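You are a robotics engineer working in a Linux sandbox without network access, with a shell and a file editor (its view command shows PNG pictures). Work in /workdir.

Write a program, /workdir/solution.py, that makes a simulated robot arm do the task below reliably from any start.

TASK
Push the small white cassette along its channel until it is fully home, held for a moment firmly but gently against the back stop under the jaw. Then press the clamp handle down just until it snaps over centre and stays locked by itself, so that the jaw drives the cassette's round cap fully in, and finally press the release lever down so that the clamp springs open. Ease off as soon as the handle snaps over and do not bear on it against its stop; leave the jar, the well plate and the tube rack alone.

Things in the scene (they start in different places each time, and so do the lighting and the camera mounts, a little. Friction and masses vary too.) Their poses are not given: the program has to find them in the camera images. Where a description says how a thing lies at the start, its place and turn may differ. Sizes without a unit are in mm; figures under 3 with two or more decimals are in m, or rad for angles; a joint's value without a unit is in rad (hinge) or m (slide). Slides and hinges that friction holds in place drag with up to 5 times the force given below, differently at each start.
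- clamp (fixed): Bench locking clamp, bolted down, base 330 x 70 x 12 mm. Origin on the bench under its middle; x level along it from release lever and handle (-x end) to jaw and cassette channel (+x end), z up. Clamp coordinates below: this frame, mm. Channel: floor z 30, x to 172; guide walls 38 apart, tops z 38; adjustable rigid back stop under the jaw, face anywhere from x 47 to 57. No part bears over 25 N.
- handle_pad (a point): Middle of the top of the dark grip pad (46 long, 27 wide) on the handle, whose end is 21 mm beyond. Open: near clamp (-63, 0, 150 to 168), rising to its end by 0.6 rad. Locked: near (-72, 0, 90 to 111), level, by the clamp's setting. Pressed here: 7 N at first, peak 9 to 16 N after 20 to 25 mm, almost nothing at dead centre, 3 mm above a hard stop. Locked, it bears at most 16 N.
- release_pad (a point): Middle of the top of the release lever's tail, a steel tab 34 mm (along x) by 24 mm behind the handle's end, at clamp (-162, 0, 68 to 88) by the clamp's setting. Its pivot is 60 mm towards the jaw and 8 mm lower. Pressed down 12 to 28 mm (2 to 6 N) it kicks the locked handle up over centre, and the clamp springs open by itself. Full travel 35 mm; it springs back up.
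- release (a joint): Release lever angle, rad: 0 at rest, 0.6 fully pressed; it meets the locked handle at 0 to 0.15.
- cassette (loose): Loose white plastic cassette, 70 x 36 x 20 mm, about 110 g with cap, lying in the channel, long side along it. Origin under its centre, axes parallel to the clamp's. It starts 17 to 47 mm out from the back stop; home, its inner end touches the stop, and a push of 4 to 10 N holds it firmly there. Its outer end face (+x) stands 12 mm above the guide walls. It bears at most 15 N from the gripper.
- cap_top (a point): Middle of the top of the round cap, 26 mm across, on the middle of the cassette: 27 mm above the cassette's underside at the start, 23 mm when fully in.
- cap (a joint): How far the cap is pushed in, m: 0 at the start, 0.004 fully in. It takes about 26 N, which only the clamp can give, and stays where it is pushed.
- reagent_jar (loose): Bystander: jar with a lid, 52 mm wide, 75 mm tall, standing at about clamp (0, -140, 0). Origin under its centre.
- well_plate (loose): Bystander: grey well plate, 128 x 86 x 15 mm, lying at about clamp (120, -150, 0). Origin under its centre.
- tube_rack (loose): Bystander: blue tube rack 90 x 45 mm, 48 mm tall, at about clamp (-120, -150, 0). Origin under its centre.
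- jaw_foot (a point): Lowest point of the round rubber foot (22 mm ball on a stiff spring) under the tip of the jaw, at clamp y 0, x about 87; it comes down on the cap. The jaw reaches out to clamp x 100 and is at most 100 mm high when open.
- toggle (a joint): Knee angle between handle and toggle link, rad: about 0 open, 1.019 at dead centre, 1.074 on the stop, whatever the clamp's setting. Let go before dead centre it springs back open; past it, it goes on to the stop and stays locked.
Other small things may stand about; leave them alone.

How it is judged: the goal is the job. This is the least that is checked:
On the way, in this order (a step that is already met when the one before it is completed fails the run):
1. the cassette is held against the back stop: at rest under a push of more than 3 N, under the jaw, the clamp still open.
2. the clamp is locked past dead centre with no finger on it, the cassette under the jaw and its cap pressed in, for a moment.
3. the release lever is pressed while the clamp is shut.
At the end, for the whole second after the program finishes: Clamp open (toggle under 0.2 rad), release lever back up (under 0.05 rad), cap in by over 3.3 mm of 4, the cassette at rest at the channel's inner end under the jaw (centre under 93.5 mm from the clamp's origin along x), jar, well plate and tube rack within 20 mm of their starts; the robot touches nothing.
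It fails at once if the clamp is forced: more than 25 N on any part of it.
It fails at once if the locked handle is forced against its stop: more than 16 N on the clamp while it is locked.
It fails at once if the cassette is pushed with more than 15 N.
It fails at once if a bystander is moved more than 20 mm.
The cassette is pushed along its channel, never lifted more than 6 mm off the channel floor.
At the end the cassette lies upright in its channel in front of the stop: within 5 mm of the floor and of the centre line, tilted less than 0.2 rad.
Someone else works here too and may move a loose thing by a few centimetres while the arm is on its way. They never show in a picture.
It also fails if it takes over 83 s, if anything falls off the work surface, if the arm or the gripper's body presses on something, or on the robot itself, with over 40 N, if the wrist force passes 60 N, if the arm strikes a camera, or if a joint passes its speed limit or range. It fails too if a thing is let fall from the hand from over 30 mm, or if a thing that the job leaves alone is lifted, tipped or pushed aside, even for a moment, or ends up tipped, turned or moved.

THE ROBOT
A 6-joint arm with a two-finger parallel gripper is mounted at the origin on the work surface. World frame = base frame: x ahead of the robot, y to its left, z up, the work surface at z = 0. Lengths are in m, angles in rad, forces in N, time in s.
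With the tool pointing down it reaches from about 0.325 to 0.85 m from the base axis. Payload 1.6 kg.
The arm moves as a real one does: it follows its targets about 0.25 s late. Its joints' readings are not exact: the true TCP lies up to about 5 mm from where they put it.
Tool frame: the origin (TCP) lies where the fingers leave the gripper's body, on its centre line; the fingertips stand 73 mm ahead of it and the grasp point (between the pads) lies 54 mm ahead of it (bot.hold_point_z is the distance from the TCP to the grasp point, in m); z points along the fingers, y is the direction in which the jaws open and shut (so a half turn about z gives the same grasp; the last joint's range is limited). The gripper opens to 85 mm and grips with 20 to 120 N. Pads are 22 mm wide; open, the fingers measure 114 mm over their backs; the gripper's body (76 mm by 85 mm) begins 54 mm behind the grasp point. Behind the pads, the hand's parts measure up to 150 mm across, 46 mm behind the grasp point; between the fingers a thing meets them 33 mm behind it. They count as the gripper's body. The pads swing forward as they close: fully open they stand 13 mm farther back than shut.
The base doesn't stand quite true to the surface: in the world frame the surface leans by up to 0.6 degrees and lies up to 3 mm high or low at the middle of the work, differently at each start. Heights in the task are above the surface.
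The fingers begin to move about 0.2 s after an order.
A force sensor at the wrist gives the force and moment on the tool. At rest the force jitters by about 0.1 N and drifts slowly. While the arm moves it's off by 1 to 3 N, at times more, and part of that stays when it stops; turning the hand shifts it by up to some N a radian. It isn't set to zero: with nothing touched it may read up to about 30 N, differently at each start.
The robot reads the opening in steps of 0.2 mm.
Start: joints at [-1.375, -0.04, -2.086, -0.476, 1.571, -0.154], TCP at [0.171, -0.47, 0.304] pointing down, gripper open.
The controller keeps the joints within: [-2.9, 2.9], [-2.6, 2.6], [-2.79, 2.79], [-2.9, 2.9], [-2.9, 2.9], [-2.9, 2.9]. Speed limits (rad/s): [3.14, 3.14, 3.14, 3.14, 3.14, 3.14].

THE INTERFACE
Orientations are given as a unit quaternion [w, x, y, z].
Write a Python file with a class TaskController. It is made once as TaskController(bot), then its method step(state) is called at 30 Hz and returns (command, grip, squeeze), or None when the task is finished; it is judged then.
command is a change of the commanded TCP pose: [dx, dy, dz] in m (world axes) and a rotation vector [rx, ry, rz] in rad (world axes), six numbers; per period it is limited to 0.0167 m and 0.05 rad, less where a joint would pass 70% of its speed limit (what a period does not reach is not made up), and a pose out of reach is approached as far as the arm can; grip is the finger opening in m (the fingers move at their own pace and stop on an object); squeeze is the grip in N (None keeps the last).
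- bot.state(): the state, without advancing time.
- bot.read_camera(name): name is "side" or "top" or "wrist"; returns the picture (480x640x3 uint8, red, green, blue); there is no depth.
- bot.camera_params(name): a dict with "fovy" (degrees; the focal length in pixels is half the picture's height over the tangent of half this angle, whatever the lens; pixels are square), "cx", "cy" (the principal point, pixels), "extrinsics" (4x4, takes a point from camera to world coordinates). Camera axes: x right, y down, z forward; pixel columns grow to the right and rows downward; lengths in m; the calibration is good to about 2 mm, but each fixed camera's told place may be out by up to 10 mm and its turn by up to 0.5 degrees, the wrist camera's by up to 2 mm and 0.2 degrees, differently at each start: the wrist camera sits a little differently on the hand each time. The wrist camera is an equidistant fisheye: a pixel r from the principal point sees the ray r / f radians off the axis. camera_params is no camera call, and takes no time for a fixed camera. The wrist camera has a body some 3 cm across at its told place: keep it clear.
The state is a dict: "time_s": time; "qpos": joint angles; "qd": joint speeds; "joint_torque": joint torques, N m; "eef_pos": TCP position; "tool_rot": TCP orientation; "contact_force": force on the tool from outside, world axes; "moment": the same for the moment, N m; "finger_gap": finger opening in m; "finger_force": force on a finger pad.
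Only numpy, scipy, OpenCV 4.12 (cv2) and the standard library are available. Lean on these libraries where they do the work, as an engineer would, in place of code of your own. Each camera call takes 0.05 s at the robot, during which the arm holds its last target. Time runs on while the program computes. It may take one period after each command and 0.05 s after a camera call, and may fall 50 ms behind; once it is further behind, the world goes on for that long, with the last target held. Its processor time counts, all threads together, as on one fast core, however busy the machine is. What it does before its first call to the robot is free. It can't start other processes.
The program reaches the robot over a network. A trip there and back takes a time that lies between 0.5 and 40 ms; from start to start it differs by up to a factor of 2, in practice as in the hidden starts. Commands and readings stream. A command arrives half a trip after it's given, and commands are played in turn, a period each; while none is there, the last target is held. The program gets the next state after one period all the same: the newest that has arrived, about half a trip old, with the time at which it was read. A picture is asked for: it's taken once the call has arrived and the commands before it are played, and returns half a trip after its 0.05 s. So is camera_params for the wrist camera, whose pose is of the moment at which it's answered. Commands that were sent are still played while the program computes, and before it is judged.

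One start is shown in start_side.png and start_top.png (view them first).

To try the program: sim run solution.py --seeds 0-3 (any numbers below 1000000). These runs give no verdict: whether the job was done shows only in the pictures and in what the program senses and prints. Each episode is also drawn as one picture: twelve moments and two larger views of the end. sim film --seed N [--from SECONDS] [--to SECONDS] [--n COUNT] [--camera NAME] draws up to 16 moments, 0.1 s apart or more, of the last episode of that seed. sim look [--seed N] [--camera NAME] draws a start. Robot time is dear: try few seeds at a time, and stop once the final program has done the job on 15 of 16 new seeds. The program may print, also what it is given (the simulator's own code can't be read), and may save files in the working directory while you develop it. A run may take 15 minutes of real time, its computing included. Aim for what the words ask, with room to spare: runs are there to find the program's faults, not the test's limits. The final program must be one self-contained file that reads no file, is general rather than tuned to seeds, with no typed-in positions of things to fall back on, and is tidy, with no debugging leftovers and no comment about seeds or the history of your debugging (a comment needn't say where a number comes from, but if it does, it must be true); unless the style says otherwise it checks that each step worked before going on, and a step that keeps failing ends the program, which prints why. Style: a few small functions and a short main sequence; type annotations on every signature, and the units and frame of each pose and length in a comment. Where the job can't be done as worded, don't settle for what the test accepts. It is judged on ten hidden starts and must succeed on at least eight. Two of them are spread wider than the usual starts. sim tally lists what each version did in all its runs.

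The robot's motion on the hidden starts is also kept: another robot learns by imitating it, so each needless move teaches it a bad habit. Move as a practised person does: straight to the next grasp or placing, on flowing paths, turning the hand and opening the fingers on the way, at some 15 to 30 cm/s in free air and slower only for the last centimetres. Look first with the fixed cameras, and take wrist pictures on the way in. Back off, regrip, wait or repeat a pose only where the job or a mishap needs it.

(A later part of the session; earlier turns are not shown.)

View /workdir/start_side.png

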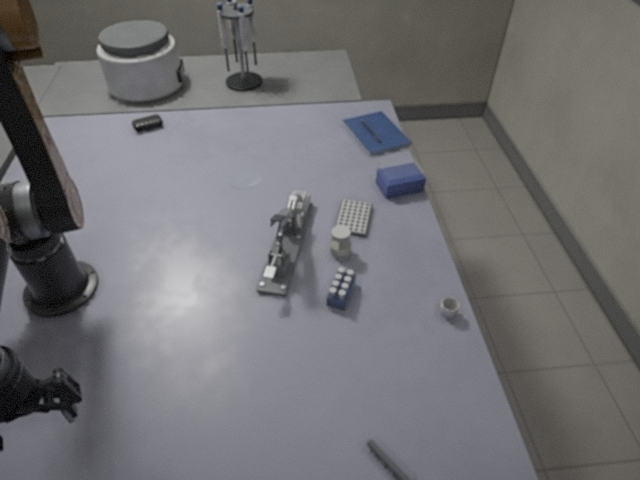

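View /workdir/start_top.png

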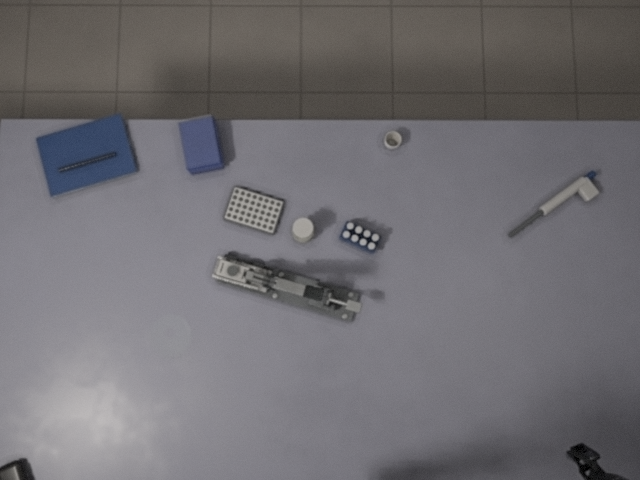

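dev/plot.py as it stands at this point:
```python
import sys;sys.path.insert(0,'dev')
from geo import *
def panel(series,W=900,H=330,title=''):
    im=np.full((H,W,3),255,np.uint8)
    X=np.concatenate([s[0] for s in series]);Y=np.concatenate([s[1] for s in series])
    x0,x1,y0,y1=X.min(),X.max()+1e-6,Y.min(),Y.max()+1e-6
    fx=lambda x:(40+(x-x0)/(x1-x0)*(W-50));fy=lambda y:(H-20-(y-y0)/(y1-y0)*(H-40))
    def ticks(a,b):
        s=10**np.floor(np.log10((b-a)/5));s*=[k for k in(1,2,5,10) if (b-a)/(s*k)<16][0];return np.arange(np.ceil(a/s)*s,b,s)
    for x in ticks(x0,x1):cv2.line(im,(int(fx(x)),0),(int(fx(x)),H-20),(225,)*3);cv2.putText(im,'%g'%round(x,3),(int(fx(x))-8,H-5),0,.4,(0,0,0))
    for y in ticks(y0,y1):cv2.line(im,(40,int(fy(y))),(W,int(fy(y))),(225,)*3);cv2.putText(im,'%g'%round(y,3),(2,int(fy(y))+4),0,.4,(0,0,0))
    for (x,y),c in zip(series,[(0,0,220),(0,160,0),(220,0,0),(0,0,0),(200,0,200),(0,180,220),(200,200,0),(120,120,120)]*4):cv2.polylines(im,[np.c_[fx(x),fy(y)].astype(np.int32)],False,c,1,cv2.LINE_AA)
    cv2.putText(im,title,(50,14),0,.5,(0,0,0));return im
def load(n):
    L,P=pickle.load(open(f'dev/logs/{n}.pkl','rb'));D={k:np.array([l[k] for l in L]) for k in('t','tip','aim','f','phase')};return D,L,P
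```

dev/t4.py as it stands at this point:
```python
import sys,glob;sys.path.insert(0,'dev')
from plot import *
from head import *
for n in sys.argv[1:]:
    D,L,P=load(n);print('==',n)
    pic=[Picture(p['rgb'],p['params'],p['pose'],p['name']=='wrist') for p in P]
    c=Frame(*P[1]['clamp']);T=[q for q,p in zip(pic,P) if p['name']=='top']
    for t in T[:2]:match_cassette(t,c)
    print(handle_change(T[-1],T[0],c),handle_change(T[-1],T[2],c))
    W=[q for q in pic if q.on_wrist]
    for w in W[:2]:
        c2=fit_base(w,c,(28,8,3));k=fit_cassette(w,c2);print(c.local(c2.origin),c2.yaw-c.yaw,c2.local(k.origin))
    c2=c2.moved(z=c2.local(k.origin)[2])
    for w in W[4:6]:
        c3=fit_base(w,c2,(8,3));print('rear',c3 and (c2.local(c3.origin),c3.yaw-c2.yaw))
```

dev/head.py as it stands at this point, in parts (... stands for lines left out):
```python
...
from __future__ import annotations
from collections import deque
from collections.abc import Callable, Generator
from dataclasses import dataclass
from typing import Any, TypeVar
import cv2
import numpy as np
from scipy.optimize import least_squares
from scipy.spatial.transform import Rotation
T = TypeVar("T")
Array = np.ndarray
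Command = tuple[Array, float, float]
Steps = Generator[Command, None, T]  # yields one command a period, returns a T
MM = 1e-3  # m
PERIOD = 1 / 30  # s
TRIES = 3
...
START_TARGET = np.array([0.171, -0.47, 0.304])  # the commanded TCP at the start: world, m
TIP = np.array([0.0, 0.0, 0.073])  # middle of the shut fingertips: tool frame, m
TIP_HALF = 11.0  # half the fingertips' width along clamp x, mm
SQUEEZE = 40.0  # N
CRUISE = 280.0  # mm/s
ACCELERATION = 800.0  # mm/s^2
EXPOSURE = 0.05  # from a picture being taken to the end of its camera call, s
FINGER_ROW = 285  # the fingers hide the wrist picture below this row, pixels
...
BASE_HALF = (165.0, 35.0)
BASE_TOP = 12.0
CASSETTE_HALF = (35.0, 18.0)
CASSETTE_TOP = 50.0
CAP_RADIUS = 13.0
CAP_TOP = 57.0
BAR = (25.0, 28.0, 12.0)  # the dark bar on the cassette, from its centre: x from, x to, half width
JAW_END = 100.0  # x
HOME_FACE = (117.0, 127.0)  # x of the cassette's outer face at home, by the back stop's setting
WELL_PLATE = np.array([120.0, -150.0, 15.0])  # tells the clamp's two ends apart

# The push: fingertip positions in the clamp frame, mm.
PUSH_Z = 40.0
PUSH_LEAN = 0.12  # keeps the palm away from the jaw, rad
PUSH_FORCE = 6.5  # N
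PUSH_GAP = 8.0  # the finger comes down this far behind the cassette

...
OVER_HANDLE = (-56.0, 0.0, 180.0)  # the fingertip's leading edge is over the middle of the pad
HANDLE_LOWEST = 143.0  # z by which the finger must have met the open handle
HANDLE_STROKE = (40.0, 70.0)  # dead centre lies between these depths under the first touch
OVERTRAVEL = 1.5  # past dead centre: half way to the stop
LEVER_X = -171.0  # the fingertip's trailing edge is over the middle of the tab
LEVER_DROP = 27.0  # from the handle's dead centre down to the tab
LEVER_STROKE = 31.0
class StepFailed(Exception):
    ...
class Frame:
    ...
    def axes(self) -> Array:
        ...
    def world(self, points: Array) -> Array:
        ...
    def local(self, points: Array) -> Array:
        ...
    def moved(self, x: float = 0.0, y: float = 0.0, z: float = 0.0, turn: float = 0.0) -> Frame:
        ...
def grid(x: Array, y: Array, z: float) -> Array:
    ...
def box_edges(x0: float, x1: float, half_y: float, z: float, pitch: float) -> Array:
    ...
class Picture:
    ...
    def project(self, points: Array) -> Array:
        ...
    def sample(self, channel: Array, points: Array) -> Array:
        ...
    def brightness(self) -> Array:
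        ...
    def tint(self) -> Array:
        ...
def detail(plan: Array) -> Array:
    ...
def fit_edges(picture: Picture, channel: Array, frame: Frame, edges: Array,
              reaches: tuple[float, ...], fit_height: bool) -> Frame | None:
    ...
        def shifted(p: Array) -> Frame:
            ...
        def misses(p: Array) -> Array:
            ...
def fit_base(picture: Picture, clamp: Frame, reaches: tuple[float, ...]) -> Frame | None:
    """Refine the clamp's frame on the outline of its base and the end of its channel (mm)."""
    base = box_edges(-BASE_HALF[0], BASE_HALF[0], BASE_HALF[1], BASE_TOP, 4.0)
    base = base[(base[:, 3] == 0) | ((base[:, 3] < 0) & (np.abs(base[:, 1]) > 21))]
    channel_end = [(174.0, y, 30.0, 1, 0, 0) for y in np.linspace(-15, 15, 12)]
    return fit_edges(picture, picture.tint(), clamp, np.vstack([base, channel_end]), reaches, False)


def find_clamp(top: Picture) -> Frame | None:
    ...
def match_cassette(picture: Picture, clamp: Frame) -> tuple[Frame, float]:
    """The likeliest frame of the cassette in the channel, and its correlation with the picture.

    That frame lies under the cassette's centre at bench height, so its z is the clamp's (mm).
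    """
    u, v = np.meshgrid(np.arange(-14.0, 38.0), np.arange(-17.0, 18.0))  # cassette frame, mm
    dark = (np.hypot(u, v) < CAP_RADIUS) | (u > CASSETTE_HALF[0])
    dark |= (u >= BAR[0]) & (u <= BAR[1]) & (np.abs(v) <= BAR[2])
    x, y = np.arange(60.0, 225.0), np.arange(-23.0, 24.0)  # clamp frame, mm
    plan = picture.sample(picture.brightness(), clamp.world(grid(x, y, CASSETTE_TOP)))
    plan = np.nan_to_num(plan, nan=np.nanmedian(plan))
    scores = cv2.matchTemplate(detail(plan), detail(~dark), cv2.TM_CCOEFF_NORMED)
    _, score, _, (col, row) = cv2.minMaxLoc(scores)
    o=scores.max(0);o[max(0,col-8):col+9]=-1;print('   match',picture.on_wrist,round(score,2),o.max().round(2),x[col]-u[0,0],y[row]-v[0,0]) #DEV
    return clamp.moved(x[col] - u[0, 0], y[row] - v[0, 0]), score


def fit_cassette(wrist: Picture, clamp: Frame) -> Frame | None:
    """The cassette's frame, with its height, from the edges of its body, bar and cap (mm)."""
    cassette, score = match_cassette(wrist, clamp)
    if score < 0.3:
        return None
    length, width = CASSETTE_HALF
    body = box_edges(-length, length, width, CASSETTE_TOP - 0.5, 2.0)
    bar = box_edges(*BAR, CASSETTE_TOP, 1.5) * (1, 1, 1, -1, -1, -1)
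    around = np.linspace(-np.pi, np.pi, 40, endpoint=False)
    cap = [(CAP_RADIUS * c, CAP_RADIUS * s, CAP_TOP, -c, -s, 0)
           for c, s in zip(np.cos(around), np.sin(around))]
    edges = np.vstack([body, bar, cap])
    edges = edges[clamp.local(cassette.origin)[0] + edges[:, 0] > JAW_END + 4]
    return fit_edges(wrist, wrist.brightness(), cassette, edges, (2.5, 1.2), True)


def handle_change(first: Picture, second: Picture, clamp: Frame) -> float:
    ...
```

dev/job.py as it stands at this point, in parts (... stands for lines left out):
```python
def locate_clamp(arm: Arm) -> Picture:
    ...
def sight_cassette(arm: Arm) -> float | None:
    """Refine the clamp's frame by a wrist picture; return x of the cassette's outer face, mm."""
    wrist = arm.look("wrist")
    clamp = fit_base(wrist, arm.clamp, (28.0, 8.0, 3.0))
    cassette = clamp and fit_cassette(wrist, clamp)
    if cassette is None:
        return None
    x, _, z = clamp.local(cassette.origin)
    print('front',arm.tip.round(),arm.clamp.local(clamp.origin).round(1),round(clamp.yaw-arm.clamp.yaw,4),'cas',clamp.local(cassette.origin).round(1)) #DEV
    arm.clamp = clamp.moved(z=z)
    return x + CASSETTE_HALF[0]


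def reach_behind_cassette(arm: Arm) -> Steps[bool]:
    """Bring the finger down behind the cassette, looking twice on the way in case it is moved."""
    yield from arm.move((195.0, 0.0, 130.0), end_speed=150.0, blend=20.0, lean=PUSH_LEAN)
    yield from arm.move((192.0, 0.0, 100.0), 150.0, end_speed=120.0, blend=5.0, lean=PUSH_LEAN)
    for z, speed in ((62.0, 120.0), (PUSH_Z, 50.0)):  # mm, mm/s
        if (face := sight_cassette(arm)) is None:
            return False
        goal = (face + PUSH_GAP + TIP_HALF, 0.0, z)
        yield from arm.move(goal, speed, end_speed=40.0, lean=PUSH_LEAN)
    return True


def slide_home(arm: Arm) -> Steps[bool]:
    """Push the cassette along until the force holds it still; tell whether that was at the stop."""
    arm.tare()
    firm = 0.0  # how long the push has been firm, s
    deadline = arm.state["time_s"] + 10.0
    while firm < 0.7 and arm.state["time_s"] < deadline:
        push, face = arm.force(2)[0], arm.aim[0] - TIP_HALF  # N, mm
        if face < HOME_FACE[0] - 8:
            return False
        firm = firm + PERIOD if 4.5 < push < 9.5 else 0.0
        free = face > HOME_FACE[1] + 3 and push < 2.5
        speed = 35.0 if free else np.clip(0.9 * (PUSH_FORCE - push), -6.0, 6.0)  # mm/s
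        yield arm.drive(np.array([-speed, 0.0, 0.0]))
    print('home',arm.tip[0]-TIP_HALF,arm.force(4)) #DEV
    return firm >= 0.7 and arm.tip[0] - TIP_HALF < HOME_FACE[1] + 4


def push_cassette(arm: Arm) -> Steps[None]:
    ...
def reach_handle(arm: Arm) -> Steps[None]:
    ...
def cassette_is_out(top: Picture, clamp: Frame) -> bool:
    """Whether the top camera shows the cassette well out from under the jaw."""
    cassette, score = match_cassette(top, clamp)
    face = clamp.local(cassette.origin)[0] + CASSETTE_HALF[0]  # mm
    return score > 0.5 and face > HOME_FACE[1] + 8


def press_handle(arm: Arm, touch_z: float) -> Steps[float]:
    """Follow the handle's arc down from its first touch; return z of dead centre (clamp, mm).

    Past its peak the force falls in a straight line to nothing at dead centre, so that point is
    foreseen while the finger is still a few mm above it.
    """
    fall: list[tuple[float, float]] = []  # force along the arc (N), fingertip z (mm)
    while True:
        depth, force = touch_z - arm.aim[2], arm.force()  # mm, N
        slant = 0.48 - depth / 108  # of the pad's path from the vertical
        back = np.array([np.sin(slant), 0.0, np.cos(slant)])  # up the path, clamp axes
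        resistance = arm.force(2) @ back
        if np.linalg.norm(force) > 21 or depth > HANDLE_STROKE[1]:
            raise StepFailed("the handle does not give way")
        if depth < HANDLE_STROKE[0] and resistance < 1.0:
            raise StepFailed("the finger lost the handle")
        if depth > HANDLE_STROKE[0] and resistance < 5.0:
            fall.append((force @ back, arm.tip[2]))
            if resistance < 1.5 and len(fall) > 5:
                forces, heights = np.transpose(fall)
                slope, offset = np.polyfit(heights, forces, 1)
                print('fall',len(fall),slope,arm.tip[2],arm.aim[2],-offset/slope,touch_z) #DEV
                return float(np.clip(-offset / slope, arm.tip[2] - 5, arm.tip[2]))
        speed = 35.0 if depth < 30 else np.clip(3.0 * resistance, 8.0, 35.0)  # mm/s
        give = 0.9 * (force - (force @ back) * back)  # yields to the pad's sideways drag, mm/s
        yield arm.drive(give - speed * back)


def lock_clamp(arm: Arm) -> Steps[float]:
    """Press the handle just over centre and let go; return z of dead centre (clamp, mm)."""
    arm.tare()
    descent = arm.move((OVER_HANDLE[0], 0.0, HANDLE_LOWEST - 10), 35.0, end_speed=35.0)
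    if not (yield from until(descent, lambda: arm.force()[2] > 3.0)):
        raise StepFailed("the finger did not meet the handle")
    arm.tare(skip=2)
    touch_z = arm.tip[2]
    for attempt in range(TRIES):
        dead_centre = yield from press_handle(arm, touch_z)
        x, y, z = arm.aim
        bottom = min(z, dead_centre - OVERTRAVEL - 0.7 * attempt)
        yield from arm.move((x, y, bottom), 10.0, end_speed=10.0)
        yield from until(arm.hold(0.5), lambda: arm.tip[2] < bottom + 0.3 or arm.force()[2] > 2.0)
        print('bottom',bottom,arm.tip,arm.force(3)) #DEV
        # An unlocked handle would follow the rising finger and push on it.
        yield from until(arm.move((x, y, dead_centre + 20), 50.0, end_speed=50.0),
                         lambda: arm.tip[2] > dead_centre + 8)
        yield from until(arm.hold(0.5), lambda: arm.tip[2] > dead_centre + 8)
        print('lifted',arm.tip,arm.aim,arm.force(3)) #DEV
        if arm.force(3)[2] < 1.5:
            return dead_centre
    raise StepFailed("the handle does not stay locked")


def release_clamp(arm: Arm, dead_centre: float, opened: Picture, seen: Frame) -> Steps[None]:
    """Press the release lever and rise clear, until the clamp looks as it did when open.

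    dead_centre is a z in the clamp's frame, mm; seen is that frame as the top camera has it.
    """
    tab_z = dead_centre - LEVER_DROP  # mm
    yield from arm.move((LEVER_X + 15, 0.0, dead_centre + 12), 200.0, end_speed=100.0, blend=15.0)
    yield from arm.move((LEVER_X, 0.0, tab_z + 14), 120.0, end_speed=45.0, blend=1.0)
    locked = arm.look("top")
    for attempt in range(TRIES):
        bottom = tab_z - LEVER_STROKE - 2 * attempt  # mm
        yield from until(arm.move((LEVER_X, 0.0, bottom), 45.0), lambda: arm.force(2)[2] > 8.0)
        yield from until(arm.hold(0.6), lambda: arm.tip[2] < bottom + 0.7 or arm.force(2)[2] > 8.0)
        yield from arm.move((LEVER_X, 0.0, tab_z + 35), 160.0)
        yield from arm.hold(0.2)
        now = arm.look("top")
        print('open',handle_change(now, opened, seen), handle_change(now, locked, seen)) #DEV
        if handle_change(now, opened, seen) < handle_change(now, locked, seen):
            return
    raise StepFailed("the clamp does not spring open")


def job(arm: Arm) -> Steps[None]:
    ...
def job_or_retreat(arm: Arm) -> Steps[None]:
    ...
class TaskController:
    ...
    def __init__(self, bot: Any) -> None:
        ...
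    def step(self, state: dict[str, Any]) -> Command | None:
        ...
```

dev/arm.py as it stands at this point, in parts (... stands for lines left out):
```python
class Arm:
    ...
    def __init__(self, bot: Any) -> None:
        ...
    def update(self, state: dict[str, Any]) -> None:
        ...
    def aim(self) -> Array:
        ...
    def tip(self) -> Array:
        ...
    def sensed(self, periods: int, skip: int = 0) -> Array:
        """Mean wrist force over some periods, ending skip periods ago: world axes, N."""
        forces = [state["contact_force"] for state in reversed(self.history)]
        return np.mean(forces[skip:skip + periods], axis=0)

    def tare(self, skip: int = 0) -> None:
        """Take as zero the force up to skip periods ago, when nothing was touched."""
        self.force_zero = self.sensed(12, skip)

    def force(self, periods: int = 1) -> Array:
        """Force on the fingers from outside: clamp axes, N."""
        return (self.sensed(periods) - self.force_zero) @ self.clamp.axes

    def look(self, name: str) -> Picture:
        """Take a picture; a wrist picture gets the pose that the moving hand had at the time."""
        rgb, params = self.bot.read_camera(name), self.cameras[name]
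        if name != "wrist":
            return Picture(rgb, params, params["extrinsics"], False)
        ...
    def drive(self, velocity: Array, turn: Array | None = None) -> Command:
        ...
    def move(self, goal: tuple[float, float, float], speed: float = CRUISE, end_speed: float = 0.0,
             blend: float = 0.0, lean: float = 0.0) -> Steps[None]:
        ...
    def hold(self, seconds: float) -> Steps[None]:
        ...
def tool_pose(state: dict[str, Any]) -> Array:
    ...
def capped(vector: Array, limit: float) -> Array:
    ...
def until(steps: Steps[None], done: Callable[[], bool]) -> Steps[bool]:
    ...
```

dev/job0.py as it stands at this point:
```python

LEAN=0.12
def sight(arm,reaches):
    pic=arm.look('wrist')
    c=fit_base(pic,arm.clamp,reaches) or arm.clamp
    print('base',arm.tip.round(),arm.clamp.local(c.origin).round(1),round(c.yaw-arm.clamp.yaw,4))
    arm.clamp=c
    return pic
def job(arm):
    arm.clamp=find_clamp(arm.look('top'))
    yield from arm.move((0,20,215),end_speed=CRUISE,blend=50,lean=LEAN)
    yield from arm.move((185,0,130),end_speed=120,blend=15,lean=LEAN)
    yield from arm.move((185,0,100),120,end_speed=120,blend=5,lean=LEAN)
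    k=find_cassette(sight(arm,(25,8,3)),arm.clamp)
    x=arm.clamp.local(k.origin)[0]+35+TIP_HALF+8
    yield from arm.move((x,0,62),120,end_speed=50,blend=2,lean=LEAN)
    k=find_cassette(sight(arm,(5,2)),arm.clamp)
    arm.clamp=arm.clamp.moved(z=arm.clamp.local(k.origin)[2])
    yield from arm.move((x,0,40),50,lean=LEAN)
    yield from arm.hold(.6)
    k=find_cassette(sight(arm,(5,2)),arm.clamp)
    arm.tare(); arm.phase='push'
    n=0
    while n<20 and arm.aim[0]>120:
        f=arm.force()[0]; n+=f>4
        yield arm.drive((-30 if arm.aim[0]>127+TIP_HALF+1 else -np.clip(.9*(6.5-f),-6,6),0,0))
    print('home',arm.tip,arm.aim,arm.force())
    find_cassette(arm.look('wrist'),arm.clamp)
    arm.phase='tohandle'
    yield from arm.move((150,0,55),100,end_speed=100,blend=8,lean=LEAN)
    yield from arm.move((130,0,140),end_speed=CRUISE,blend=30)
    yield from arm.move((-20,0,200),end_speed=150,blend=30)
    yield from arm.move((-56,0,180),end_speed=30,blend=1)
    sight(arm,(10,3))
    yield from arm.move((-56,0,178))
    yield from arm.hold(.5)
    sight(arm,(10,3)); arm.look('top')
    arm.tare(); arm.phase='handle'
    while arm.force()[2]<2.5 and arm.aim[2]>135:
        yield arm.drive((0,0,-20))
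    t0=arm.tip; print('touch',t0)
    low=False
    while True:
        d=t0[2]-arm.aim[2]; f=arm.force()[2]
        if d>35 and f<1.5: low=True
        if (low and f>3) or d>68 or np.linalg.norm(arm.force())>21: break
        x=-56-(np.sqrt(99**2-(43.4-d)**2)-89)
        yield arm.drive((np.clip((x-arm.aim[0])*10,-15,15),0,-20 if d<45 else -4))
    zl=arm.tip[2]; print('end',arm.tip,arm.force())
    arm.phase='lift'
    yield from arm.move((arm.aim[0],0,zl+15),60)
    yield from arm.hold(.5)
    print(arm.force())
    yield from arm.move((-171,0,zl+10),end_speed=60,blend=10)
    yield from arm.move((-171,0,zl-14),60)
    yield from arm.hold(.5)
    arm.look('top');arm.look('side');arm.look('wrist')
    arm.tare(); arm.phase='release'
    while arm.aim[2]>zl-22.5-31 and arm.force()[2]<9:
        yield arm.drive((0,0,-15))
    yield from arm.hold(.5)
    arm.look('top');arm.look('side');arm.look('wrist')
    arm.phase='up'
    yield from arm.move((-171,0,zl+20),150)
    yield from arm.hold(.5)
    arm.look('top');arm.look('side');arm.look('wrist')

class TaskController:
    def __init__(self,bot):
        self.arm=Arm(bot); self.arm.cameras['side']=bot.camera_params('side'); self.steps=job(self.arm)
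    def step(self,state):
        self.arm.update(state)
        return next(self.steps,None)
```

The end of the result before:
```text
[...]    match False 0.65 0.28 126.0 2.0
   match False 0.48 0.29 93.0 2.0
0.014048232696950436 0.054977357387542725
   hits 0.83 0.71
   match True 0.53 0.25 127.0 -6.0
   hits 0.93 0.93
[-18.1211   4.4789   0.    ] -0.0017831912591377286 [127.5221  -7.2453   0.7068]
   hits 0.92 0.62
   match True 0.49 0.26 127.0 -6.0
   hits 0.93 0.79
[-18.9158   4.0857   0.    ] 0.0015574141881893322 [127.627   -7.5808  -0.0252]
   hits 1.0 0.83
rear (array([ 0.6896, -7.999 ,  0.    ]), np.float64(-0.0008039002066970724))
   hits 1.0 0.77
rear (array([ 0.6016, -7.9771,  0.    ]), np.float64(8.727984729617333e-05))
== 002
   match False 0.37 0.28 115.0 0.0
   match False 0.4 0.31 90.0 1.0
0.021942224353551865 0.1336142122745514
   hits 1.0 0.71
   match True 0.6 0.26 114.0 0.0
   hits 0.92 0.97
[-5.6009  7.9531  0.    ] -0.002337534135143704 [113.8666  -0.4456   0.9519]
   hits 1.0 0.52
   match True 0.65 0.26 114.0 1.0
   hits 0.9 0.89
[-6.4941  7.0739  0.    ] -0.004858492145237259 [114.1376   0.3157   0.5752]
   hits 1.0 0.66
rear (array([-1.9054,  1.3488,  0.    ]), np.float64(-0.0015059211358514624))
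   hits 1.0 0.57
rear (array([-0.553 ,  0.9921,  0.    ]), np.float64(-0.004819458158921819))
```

```bash
cd /workdir; cat > dev/t5.py <<'E'
import sys,glob;sys.path.insert(0,'dev')
from plot import *
from head import *
rows=[]
for n in sys.argv[1:]:
    D,L,P=load(n);W=[p for p in P if p['name']=='wrist'];r=[]
    for p in (W[0],W[1],W[4] if len(W)>4 else W[2]):
        q=Picture(p['rgb'],p['params'],p['pose'],True)
        r+=[p['rgb'][:300,220:480,::-1],cv2.cvtColor(np.clip(50+q.tint()*1500,0,255).astype(np.uint8)[:300,220:480],cv2.COLOR_GRAY2BGR)]
    rows.append(np.hstack(r))
cv2.imwrite('z.png',np.vstack(rows))
E
python3 dev/t5.py 000 001 002
```

View /workdir/z.png

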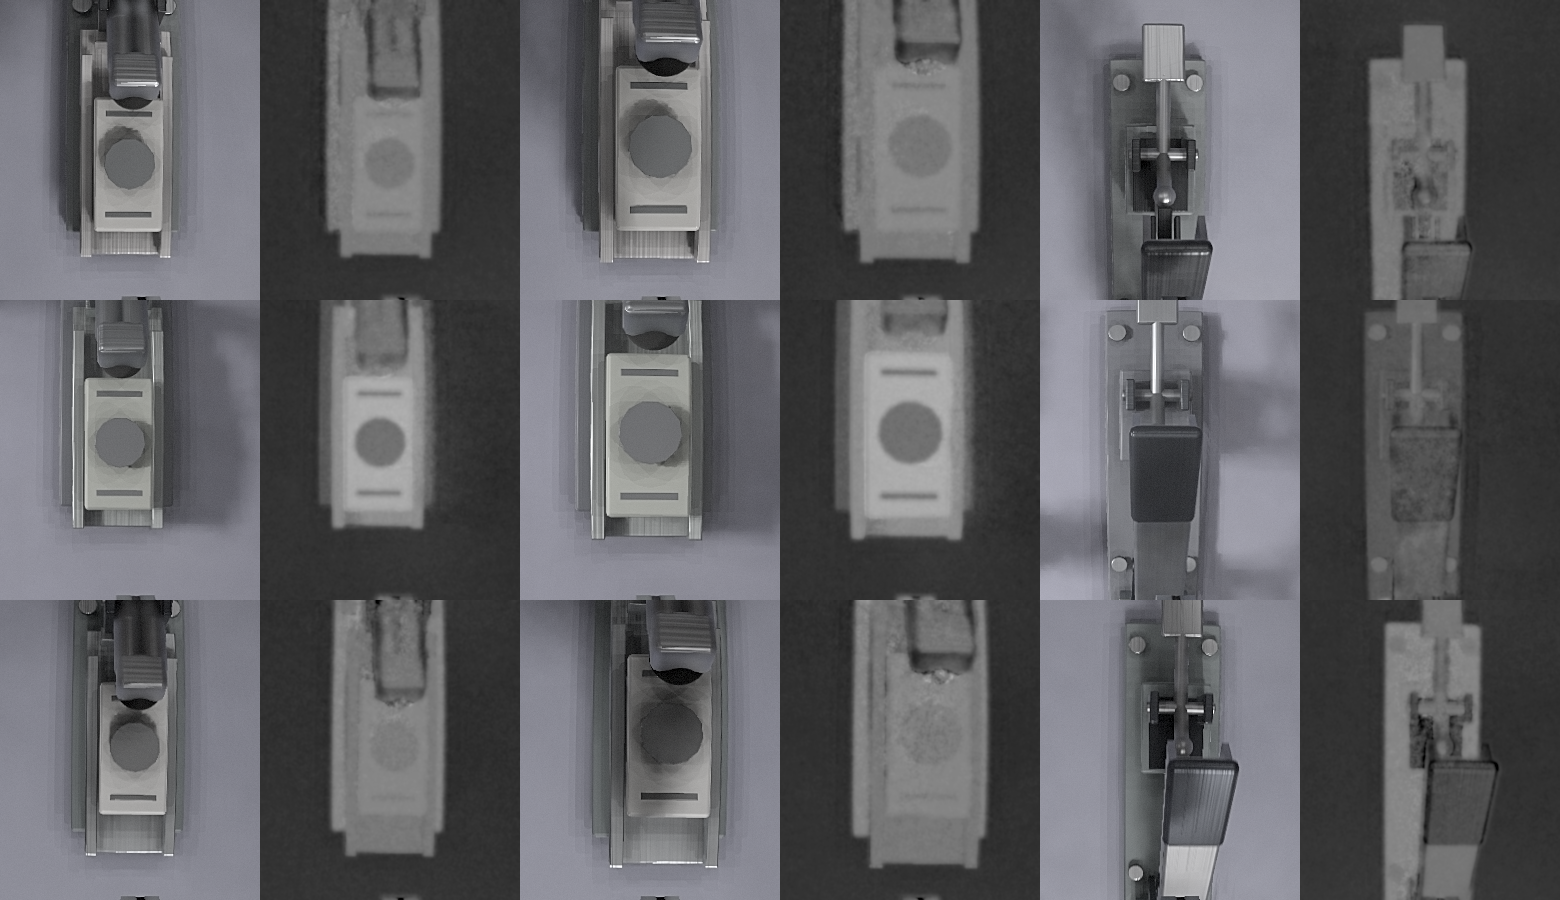

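```bash
cd /workdir; python3 - <<'E'
s=open('dev/head.py').read()
s=s.replace("x, y = np.arange(60.0, 225.0), np.arange(-23.0, 24.0)","x, y = np.arange(55.0, 235.0), np.arange(-45.0, 46.0)")
a=s.index('def fit_cassette');b=s.index('    length, width = CASSETTE_HALF')
s=s[:a]+'''def find_channel_end(wrist: Picture, clamp: Frame) -> Frame:
    """The clamp's frame, slid along its x until the guide walls end where they should (mm)."""
    shifts = np.arange(-30.0, 30.0, 0.5)  # mm
    walls = grid(WALL_END + shifts, np.array([-22.5, -21.0, 21.0, 22.5]), WALL_TOP)
    tint = wrist.sample(wrist.tint(), clamp.world(walls)).mean(axis=0)
    falls = np.nan_to_num(tint[:-4] - tint[4:])
    return clamp.moved(x=shifts[2 + falls.argmax()])


def fit_cassette(wrist: Picture, clamp: Frame, cassette: Frame) -> Frame | None:
    """Refine the cassette's frame, height too, on the edges of its body, bar and cap (mm)."""
'''+s[b:]
s=s.replace("JAW_END = 100.0  # x\n","JAW_END = 100.0  # x\nWALL_END = 174.5  # x at which the guide walls are seen to end\nWALL_TOP = 38.0\n")
s=s.replace('''    """Refine the clamp's frame on the outline of its base and the end of its channel (mm)."""''','''    """Refine the clamp's frame on the outline of its base and channel; reaches in mm."""''')
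s=s.replace("[(174.0, y, 30.0,","[(WALL_END, y, 30.0,")
open('dev/head.py','w').write(s)
s=open('dev/job.py').read()
a=s.index('    clamp = fit_base(wrist, arm.clamp, (28');b=s.index('def reach_behind')
s=s[:a]+'''    cassette, score = match_cassette(wrist, arm.clamp)
    clamp = find_channel_end(wrist, arm.clamp.moved(y=arm.clamp.local(cassette.origin)[1]))
    if score < 0.3 or (cassette := fit_cassette(wrist, clamp, cassette)) is None:
        return None
    x, y, z = clamp.local(cassette.origin)
    print('front',arm.tip.round(),arm.clamp.local(clamp.moved(y=y,z=z).origin).round(1),'cas',x.round(1)) #DEV
    arm.clamp = clamp.moved(y=y, z=z)
    return x + CASSETTE_HALF[0]


'''+s[b:]
open('dev/job.py','w').write(s)
E
cat > dev/build.sh <<'E'
cd /workdir; cat dev/head.py dev/arm.py dev/job.py > dev/full.py; cat dev/full.py dev/log.py > dev/run.py
E
sh dev/build.sh
cat > dev/t4.py <<'E'
import sys,glob;sys.path.insert(0,'dev')
from plot import *
from full import *
class A: tip=np.zeros(3)
for n in sys.argv[1:]:
    D,L,P=load(n);print('==',n)
    pic=[Picture(p['rgb'],p['params'],p['pose'],p['name']=='wrist') for p in P]
    a=A();a.clamp=Frame(*P[1]['clamp'])
    W=[q for q in pic if q.on_wrist]
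    for w in W[:2]:
        a.look=lambda n:w;sight_cassette(a)
    c2=a.clamp
    for w in W[4:6]:
        c3=fit_base(w,c2,(8,3));print('rear',c3 and (c2.local(c3.origin),c3.yaw-c2.yaw))
E
python3 dev/t4.py 000 001 002;  sim run dev/run.py --seeds 3-4
```

```text
== 000
   match True 0.64 0.34 118.0 5.0
   hits 0.84 0.99
front [0. 0. 0.] [-4.5  3.8  2.1] cas 122.2
   match True 0.68 0.33 122.0 0.0
   hits 0.85 0.97
front [0. 0. 0.] [-0.  -0.3  1.9] cas 122.0
   hits 1.0 0.8
rear (array([-1.1563,  0.1193,  0.    ]), np.float64(-0.000993970552164214))
   hits 1.0 0.85
rear (array([-0.8994, -0.5048,  0.    ]), np.float64(-0.004529032592325066))
== 001
   match True 0.57 0.27 109.0 -3.0
   hits 0.92 0.91
front [0. 0. 0.] [-18.5  -3.1   0.8] cas 127.8
   match True 0.54 0.31 127.0 -1.0
   hits 0.95 0.79
front [0. 0. 0.] [-0.5 -0.2 -0.9] cas 127.7
   hits 1.0 0.81
rear (array([ 0.7214, -0.5514,  0.    ]), np.float64(0.0012436510652533705))
   hits 1.0 0.78
rear (array([ 0.7535, -0.5952,  0.    ]), np.float64(0.001906093054357294))
== 002
   match True 0.57 0.26 108.0 7.0
   hits 0.91 0.95
front [0. 0. 0.] [-5.5  7.3  0.9] cas 113.8
   match True 0.66 0.26 113.0 0.0
   hits 0.87 0.88
front [0. 0. 0.] [-1.5 -0.4 -0.6] cas 114.7
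   hits 1.0 0.72
rear (array([-1.457 ,  1.6182,  0.    ]), np.float64(-0.005993225040689332))
   hits 1.0 0.56
rear (array([-0.1925,  1.2694,  0.    ]), np.float64(-0.009940206107114768))
seed 3: ran (18.17 s, 0.12 s of it while the program computed)
  peaks (forces smoothed over 0.04 s; joint_speed as a share of its limit): {'wrist_N': 11.78, 'joint_speed': 0.25}
  printed:
    top 0.033
       hits 1.0 0.9
       match False 0.56 0.34 121.0 -1.0
       match True 0.61 0.35 125.0 -1.0
       hits 0.94 0.97
    front [185.   1. 123.] [ 5.  -1.  -2.5] cas 120.4
       match True 0.64 0.3 120.0 1.0
       hits 0.95 0.97
    front [179.  -0.  75.] [-0.5  0.1 -0.5] cas 120.5
    home 120.281453569447 [ 7.23510583 -1.48293384 -0.71629535]
       hits 1.0 0.57
    rear [-40.  -2. 182.] [-1.   1.2  0. ] -0.0111
       match False 0.43 0.38 88.0 -1.0
    fall 9 0.5114819643252213 106.89262249909599 104.81547086131334 104.83881609165712 161.71949538732042
    bottom 103.33881609165712 [-65.7169414   -1.08727278 103.61148623] [ 0.15623132 -0.11857913 -0.1021399 ]
    lifted [-65.66014381  -0.82443329 114.5948396 ] [-65.50096196  -1.15596218 124.83881609] [ 0.12118411 -0.00566832 -0.60572478]
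    open 0.013494943268597126 0.13852804899215698
    Done: cassette held home, clamp locked on it, then released.
    /workdir/dev/logs/004.pkl
seed 4: ran (17.72 s, 0.12 s of it while the program computed)
  peaks (forces smoothed over 0.04 s; joint_speed as a share of its limit): {'wrist_N': 11.55, 'joint_speed': 0.31}
  printed:
    top 0.028
       hits 0.86 0.88
       match False 0.62 0.33 130.0 -2.0
       match True 0.68 0.35 128.0 -10.0
       hits 0.95 0.97
    front [187.   2. 127.] [  1.5 -10.3   0.8] cas 126.4
       match True 0.68 0.28 126.0 0.0
       hits 0.96 1.0
    front [185.   3.  76.] [-1.  -0.3 -1.5] cas 126.8
    home 124.67570195335648 [ 7.54511231 -1.56741382 -0.48933457]
       hits 1.0 0.79
    rear [-38.  -3. 183.] [-2.   1.3  0. ] -0.0076
       match False 0.5 0.4 94.0 -3.0
    fall 15 0.36054819482237443 110.11288816374368 108.3344655508836 106.47394247058503 164.8832240020947
    bottom 104.97394247058503 [-64.08262851  -1.55872517 105.21089566] [ 0.37958765  0.04210958 -0.35910299]
    lifted [-65.46401769  -1.22936362 116.21774735] [-63.8881409   -1.32005339 126.47394247] [ 0.20233133  0.29969495 -0.32574119]
    open 0.011895295232534409 0.10373150557279587
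    Done: cassette held home, clamp locked on it, then released.
    /workdir/dev/logs/003.pkl
seed 3 drawn, picture: /workdir/pics/film_7_3.png
seed 4 drawn, picture: /workdir/pics/film_7_4.png
2 run
```

```bash
cd /workdir; cat > dev/p3.py <<'E'
import sys;sys.path.insert(0,'dev')
from plot import *
out=[]
for n in sys.argv[1:]:
    D,L,P=load(n);t=D['t']
    w=np.array([l['state']['eef_pos'] for l in L]);v=np.linalg.norm(np.gradient(w,t+np.arange(len(t))*1e-6,axis=0),axis=1)*1e3
    m=np.array(['lock' in p for p in D['phase']]);k=D['tip'][:,0]>-250
    out.append(np.hstack([panel([(t,D['f'][:,i]*(t>4.5)) for i in range(3)],700,300,n+' f'),panel([(t,np.clip(v,0,400))],450,300,'speed'),panel([(D['tip'][k,0],D['tip'][k,2]),(D['tip'][k,0],np.clip(D['tip'][k,1],-20,60))],400,300,'path'),panel([(D['tip'][m][:,2],D['f'][m][:,i]) for i in range(3)],400,300,'handle')]))
cv2.imwrite('z.png',np.vstack(out))
E
python3 dev/p3.py 004 003
```

View /workdir/z.png

View /workdir/pics/film_7_3.png

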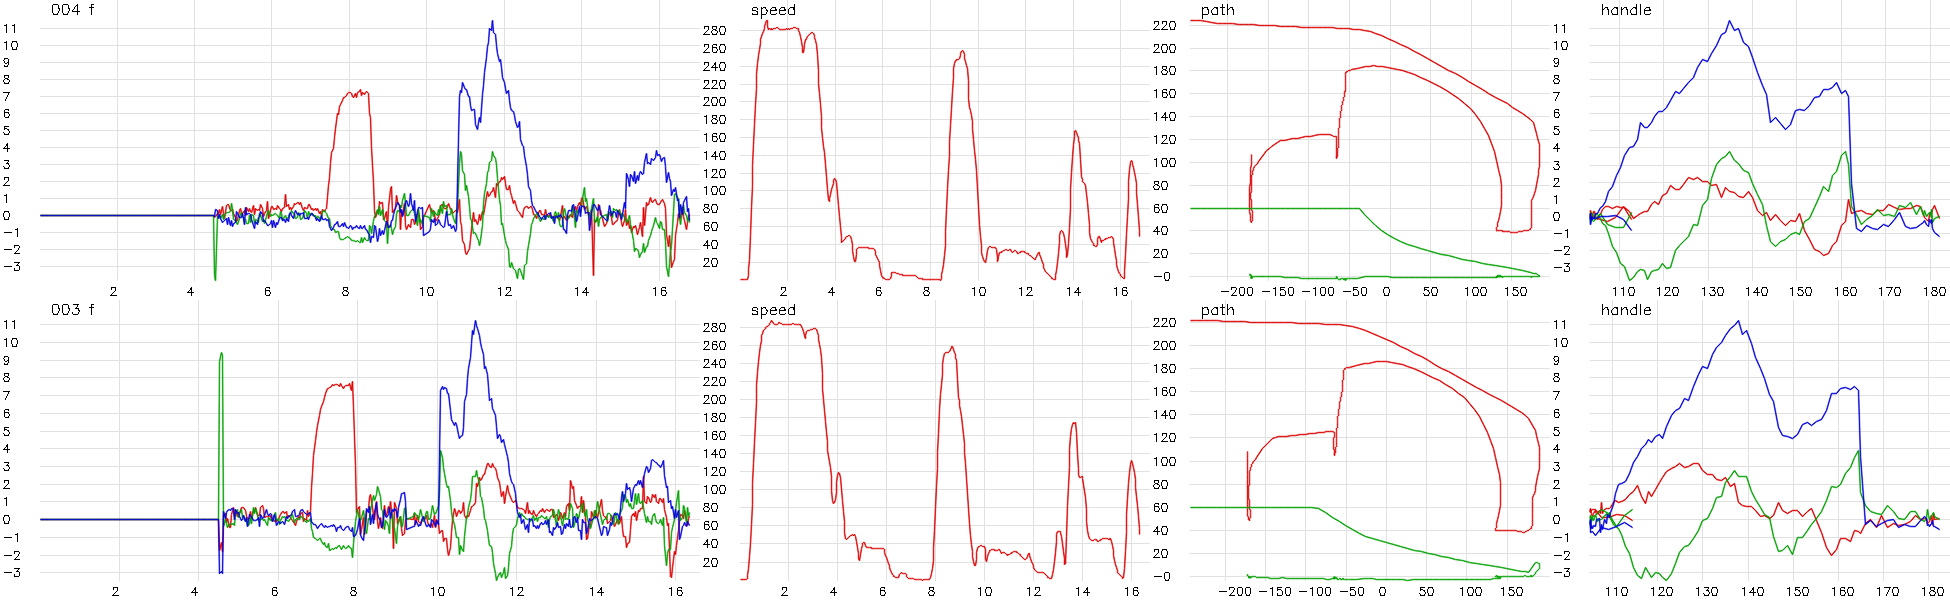

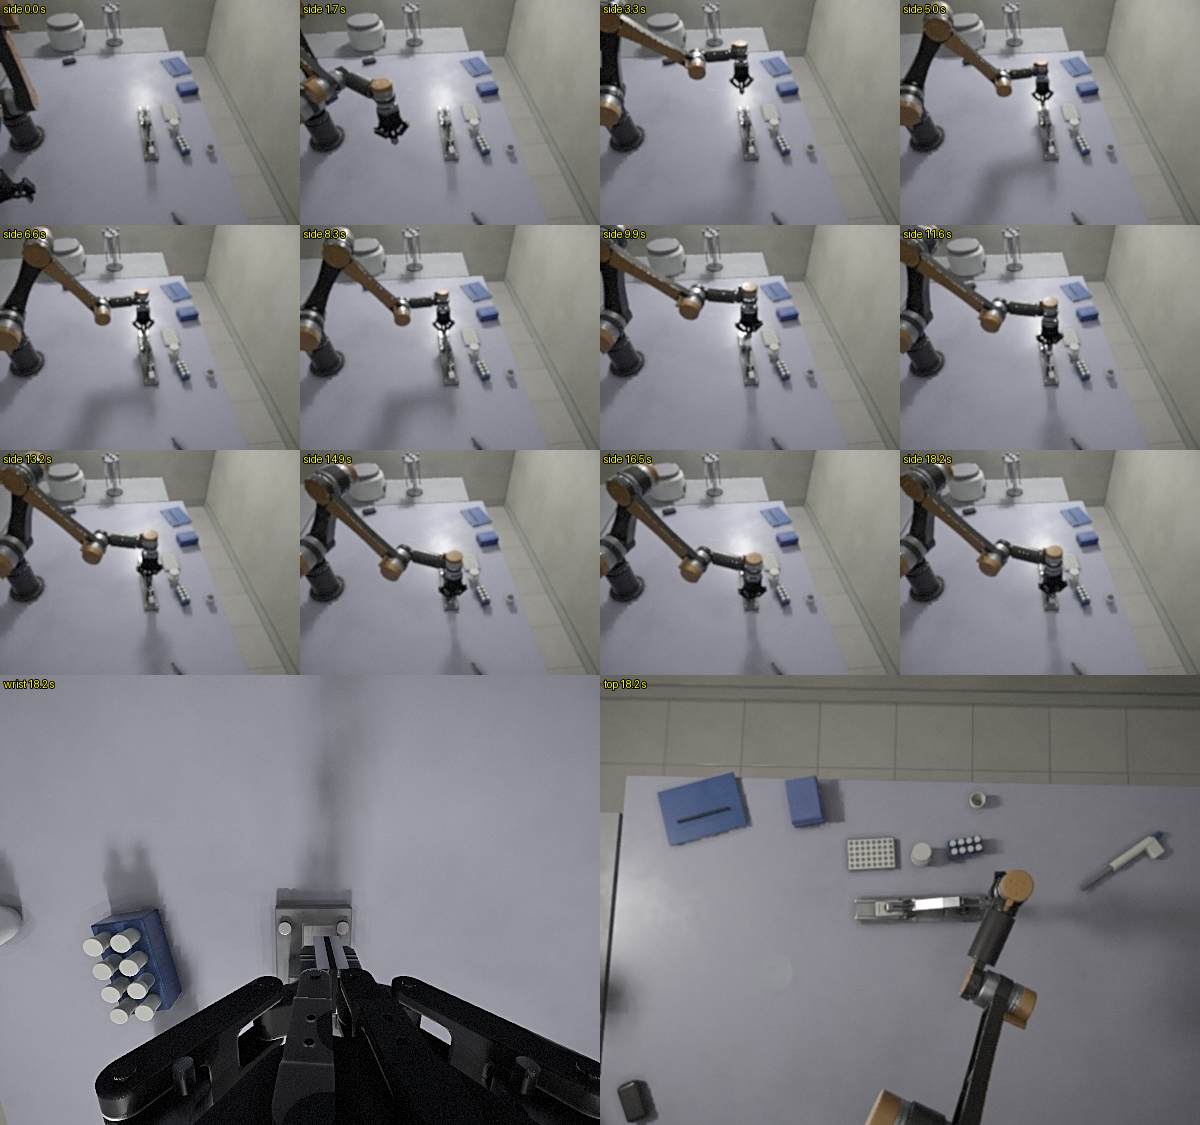

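```bash
cd /workdir; python3 -c "
import sys;sys.path.insert(0,'dev')
from plot import *
D,L,P=load('004')
for i in np.where((D['t']>14.05)&(D['t']<14.6))[0]:print(round(D['t'][i],3),D['tip'][i].round(1),D['f'][i].round(2),L[i]['state']['moment'].round(2),L[i]['state']['finger_force'],L[i]['state']['qd'].round(3))
for n in('000','001','002','003','004'):
  D,L,P=load(n);f=np.array([l['state']['contact_force'] for l in L]);d=f[1:-1]-np.median([f[:-2],f[1:-1],f[2:]],0)
  i=np.where(np.abs(d).max(1)>1.3)[0]+1;print(n,[(round(D['t'][j],2),str(D['phase'][j])[-22:],d[j-1].round(1)) for j in i])
"
```

```text
14.067 [-98.1  -1.5 123. ] [0.35 1.66 0.54] [ 0.01 -0.05  0.05] 0.0 [-0.255  0.111  0.114  0.011  0.001 -0.23 ]
14.1 [-103.6   -1.4  122.4] [0.5  0.83 0.14] [ 0.   -0.05  0.02] 0.0 [-0.254  0.115  0.119  0.012 -0.    -0.231]
14.133 [-109.1   -1.3  121.8] [0.57 1.01 0.22] [ 0.   -0.06  0.02] 0.0 [-0.25   0.116  0.12   0.013  0.    -0.227]
14.167 [-114.6   -1.1  121.2] [0.1  0.14 0.19] [-0.01 -0.04  0.04] 0.0 [-0.245  0.113  0.12   0.014 -0.001 -0.219]
14.2 [-119.9   -1.   120.6] [ 0.16  0.03 -0.84] [ 0.   -0.05  0.03] 0.0 [-0.24   0.109  0.118  0.013 -0.    -0.209]
14.233 [-125.1   -0.8  120.1] [-0.5  -0.13 -0.42] [ 0.   -0.05  0.02] 0.0 [-0.233  0.106  0.114  0.007 -0.001 -0.196]
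14.267 [-130.2   -0.5  119.5] [0.34 0.42 0.17] [-0.   -0.06  0.03] 0.0 [-0.229  0.109  0.108  0.001  0.001 -0.185]
14.3 [-135.5   -0.   118.7] [-3.49  1.04  0.64] [-0.36  0.08  0.02] 0.0 [-0.185  0.117  0.097  0.001  0.009 -0.171]
14.333 [-139.2    0.2  117.5] [-0.2  -0.32  0.64] [-0.04 -0.04  0.03] 0.0 [-0.162  0.136  0.082 -0.028  0.009 -0.16 ]
14.367 [-142.7    0.3  116. ] [-0.35 -0.38  0.52] [ 0.01 -0.05  0.03] 0.0 [-0.15   0.153  0.069 -0.08   0.    -0.15 ]
14.4 [-146.     0.3  114.3] [-0.28 -0.04  0.31] [-0.   -0.05  0.03] 0.0 [-0.139  0.167  0.061 -0.11   0.015 -0.139]
14.433 [-149.     0.2  112.3] [ 0.67 -0.61  0.41] [ 0.   -0.06  0.04] 0.0 [-0.131  0.18   0.054 -0.129  0.012 -0.133]
14.467 [-151.9    0.2  110.2] [ 0.37 -0.22  0.6 ] [ 0.   -0.06  0.02] 0.0 [-0.125  0.188  0.049 -0.139  0.011 -0.125]
14.5 [-154.7    0.2  107.8] [ 0.28 -0.1   0.1 ] [ 0.   -0.06  0.05] 0.0 [-0.119  0.192  0.045 -0.145  0.011 -0.119]
000 [(np.float64(1.18), 'move', array([-0. , -1.3,  0. ])), (np.float64(1.44), 'move', array([ 0.1, -1.3,  0. ])), (np.float64(2.38), 'move', array([-1.3, -0.2,  0.2])), (np.float64(8.51), 'tohandle', array([0. , 1.5, 0. ])), (np.float64(9.57), 'tohandle', array([-0.9, -2.6,  0. ]))]
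001 [(np.float64(2.52), 'move', array([-0. ,  0. ,  1.8])), (np.float64(10.44), 'tohandle', array([-0.3,  0.1,  1.4])), (np.float64(18.09), 'lift', array([ 1.4, -0.5,  0. ])), (np.float64(19.39), 'lift', array([ 0.1, -1.3,  0. ]))]
002 [(np.float64(4.82), 'hold', array([-0.2,  1.4,  0. ])), (np.float64(19.3), 'lift', array([2., 0., 0.]))]
003 [(np.float64(1.93), 'job/move', array([ 0.3, -1.4, -0.1])), (np.float64(3.13), 'h_behind_cassette/move', array([0. , 1.4, 0. ])), (np.float64(3.37), 'h_behind_cassette/move', array([-0.2,  1.5,  0.4])), (np.float64(8.9), 'job/reach_handle/move', array([ 0. , -1.8, -0.1])), (np.float64(15.19), 'ob/release_clamp/until', array([0. , 1.4, 0. ]))]
004 [(np.float64(4.25), 'h_behind_cassette/move', array([ 0. , -1.3,  0. ])), (np.float64(14.3), 'job/release_clamp/move', array([-0.5, -3.3,  0. ]))]
```

```bash
cd /workdir; python3 - <<'E'
s=open('dev/arm.py').read()
s=s.replace('"""Mean wrist force over','"""Median wrist force over').replace("return np.mean(forces[skip","return np.median(forces[skip")
s=s.replace('''    def force(self, periods: int = 1) -> Array:
        """Force on the fingers from outside: clamp axes, N."""
        return (self.sensed(periods) - self.force_zero) @ self.clamp.axes
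''','''    def force(self, periods: int = 3) -> Array:
        """Force on the fingers from outside, by default without lone spikes: clamp axes, N."""
        return (self.sensed(periods) - self.force_zero) @ self.clamp.axes
''')
open('dev/arm.py','w').write(s)
s=open('dev/job.py').read()
s=s.replace("arm.force(2)[0]","arm.force()[0]").replace("arm.force(2)[2]","arm.force()[2]").replace("arm.force(3)[2]","arm.force()[2]")
s=s.replace("arm.tare(skip=2)","arm.tare(skip=3)")
s=s.replace("depth, force = touch_z - arm.aim[2], arm.force()  # mm, N","depth, force = touch_z - arm.aim[2], arm.force()  # mm, N")
s=s.replace("resistance = arm.force(2) @ back","resistance = force @ back")
s=s.replace("fall.append((force @ back, arm.tip[2]))","fall.append((arm.force(1) @ back, arm.tip[2]))")
s=s.replace("resistance < 1.5 and len","resistance < 1.6 and len")
s=s.replace("give = 0.9 * (force - (force @ back) * back)  # yields to the pad's sideways drag, mm/s","give = 0.6 * (force - resistance * back)  # yields to the pad's sideways drag, mm/s")
s=s.replace('''        yield from until(arm.move((x, y, dead_centre + 20), 50.0, end_speed=50.0),
                         lambda: arm.tip[2] > dead_centre + 8)
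        yield from until(arm.hold(0.5), lambda: arm.tip[2] > dead_centre + 8)
''','''        yield from until(arm.move((x, y, dead_centre + 30), 45.0, end_speed=45.0),
                         lambda: arm.tip[2] > dead_centre + 8)
''')
s=s.replace("score > 0.5 and face","score > 0.45 and face")
open('dev/job.py','w').write(s)
E
sh dev/build.sh
cat > dev/fault.py <<'E'

_ph=press_handle; _n={'h':0,'o':0}
def press_handle(arm,tz):
    d=yield from _ph(arm,tz); _n['h']+=1
    if _n['h']==1:
        yield arm.drive(np.array([0,0,60.])); arm.velocity*=0
        return d+4
    return d
_co=cassette_is_out
def cassette_is_out(t,c):
    _n['o']+=1
    return _co(t,c) or _n['o']==1
LEVER_STROKE=4
_hc=handle_change
def handle_change(a,b,c):
    global LEVER_STROKE
    LEVER_STROKE=29
    return _hc(a,b,c)
E
cat dev/full.py dev/fault.py dev/log.py > dev/runf.py; sim run dev/runf.py --seeds 5; python3 dev/p3.py 005
```

View /workdir/z.png

```text
seed 5: ran (45.12 s, 0.12 s of it while the program computed)
  peaks (forces smoothed over 0.04 s; joint_speed as a share of its limit): {'wrist_N': 21.95, 'joint_speed': 0.27}
  printed:
    top 0.023
       hits 1.0 0.73
       match False 0.6 0.32 117.0 -3.0
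       match True 0.53 0.32 113.0 -5.0
       hits 0.95 0.93
    front [186.   1. 126.] [-6.  -4.5 -0.6] cas 119.1
       match True 0.62 0.29 118.0 0.0
       hits 0.94 0.91
    front [182.   1.  76.] [-1.  -0.2 -0.3] cas 119.2
    home 122.43334729505497 [ 6.79718839 -0.80328853 -1.36948095]
       hits 1.0 0.62
    rear [-39.  -3. 183.] [0.2 2.7 0. ] -0.0136
       match False 0.38 0.33 85.0 -3.0
       match True 0.54 0.35 87.0 -1.0
       hits 0.66 0.94
    front [185.   0. 127.] [ 0.  -0.6  1.3] cas 86.7
       match True 0.52 0.37 87.0 0.0
       hits 0.96 0.73
    front [153.  -0.  70.] [-26.5  -0.3   0.5] cas 113.4
    home 148.86101172775747 [ 6.20461994 -1.2909872   1.78459105]
       match True 0.59 0.38 113.0 0.0
       hits 1.0 0.89
    front [195.  -1. 119.] [26.5 -0.   2. ] cas 86.6
       match True 0.51 0.4 86.0 1.0
       hits 0.93 0.81
    front [150.  -0.  75.] [-28.    0.3  -2.1] cas 114.0
    home 150.35312748599551 [ 6.04924745 -1.68059643  2.09289991]
       match True 0.6 0.37 114.0 0.0
       hits 0.99 0.94
    front [195.  -1. 119.] [28.   0.4 16.5] cas 86.3
       match True 0.45 0.35 85.0 0.0
       hits 0.8 0.83
    front [152.  -1.  73.] [-24.    0.1   2.1] cas 108.4
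    home 121.78893367325855 [ 7.13878647 -1.13810247 -1.20666949]
       hits 0.8 0.45
    rear [-38.  -0. 183.] [0. 0. 0.] 0.0
       match False 0.36 0.34 85.0 -2.0
    fall 30 0.2279117598828109 84.37880178354631 83.03154518703437 76.46041532541123 147.9844392130612
    bottom 81.87880178354631 [-66.19745432  -0.96758505  82.10930407] [-0.42281675  0.62255396  0.65846543]
    lifted [-65.83861975  -0.37955725  91.91376733] [-66.28397971  -0.70133928 103.92043408] [-0.56690893  2.53790277  2.38871421]
    fall 65 0.10955357453836573 84.1838731808022 82.80621423795935 65.71739312894134 147.9844392130612
    bottom 76.98387318080219 [-62.97368498  -1.51642719  77.27535247] [-0.12295727 -0.03875059 -0.04672937]
    lifted [-64.89923835  -0.73688755  88.62198839] [-65.36731188  -0.89049743 100.52843646] [ 0.23785889  0.09669174 -0.33177719]
    open 0.1049271672964096 0.012477949261665344
    open 0.10559497028589249 0.012497075833380222
    open 0.10549096018075943 0.012207313440740108
    Stopped: the clamp does not spring open.
    /workdir/dev/logs/005.pkl
seed 5 drawn, picture: /workdir/pics/film_8_5.png
1 run
```

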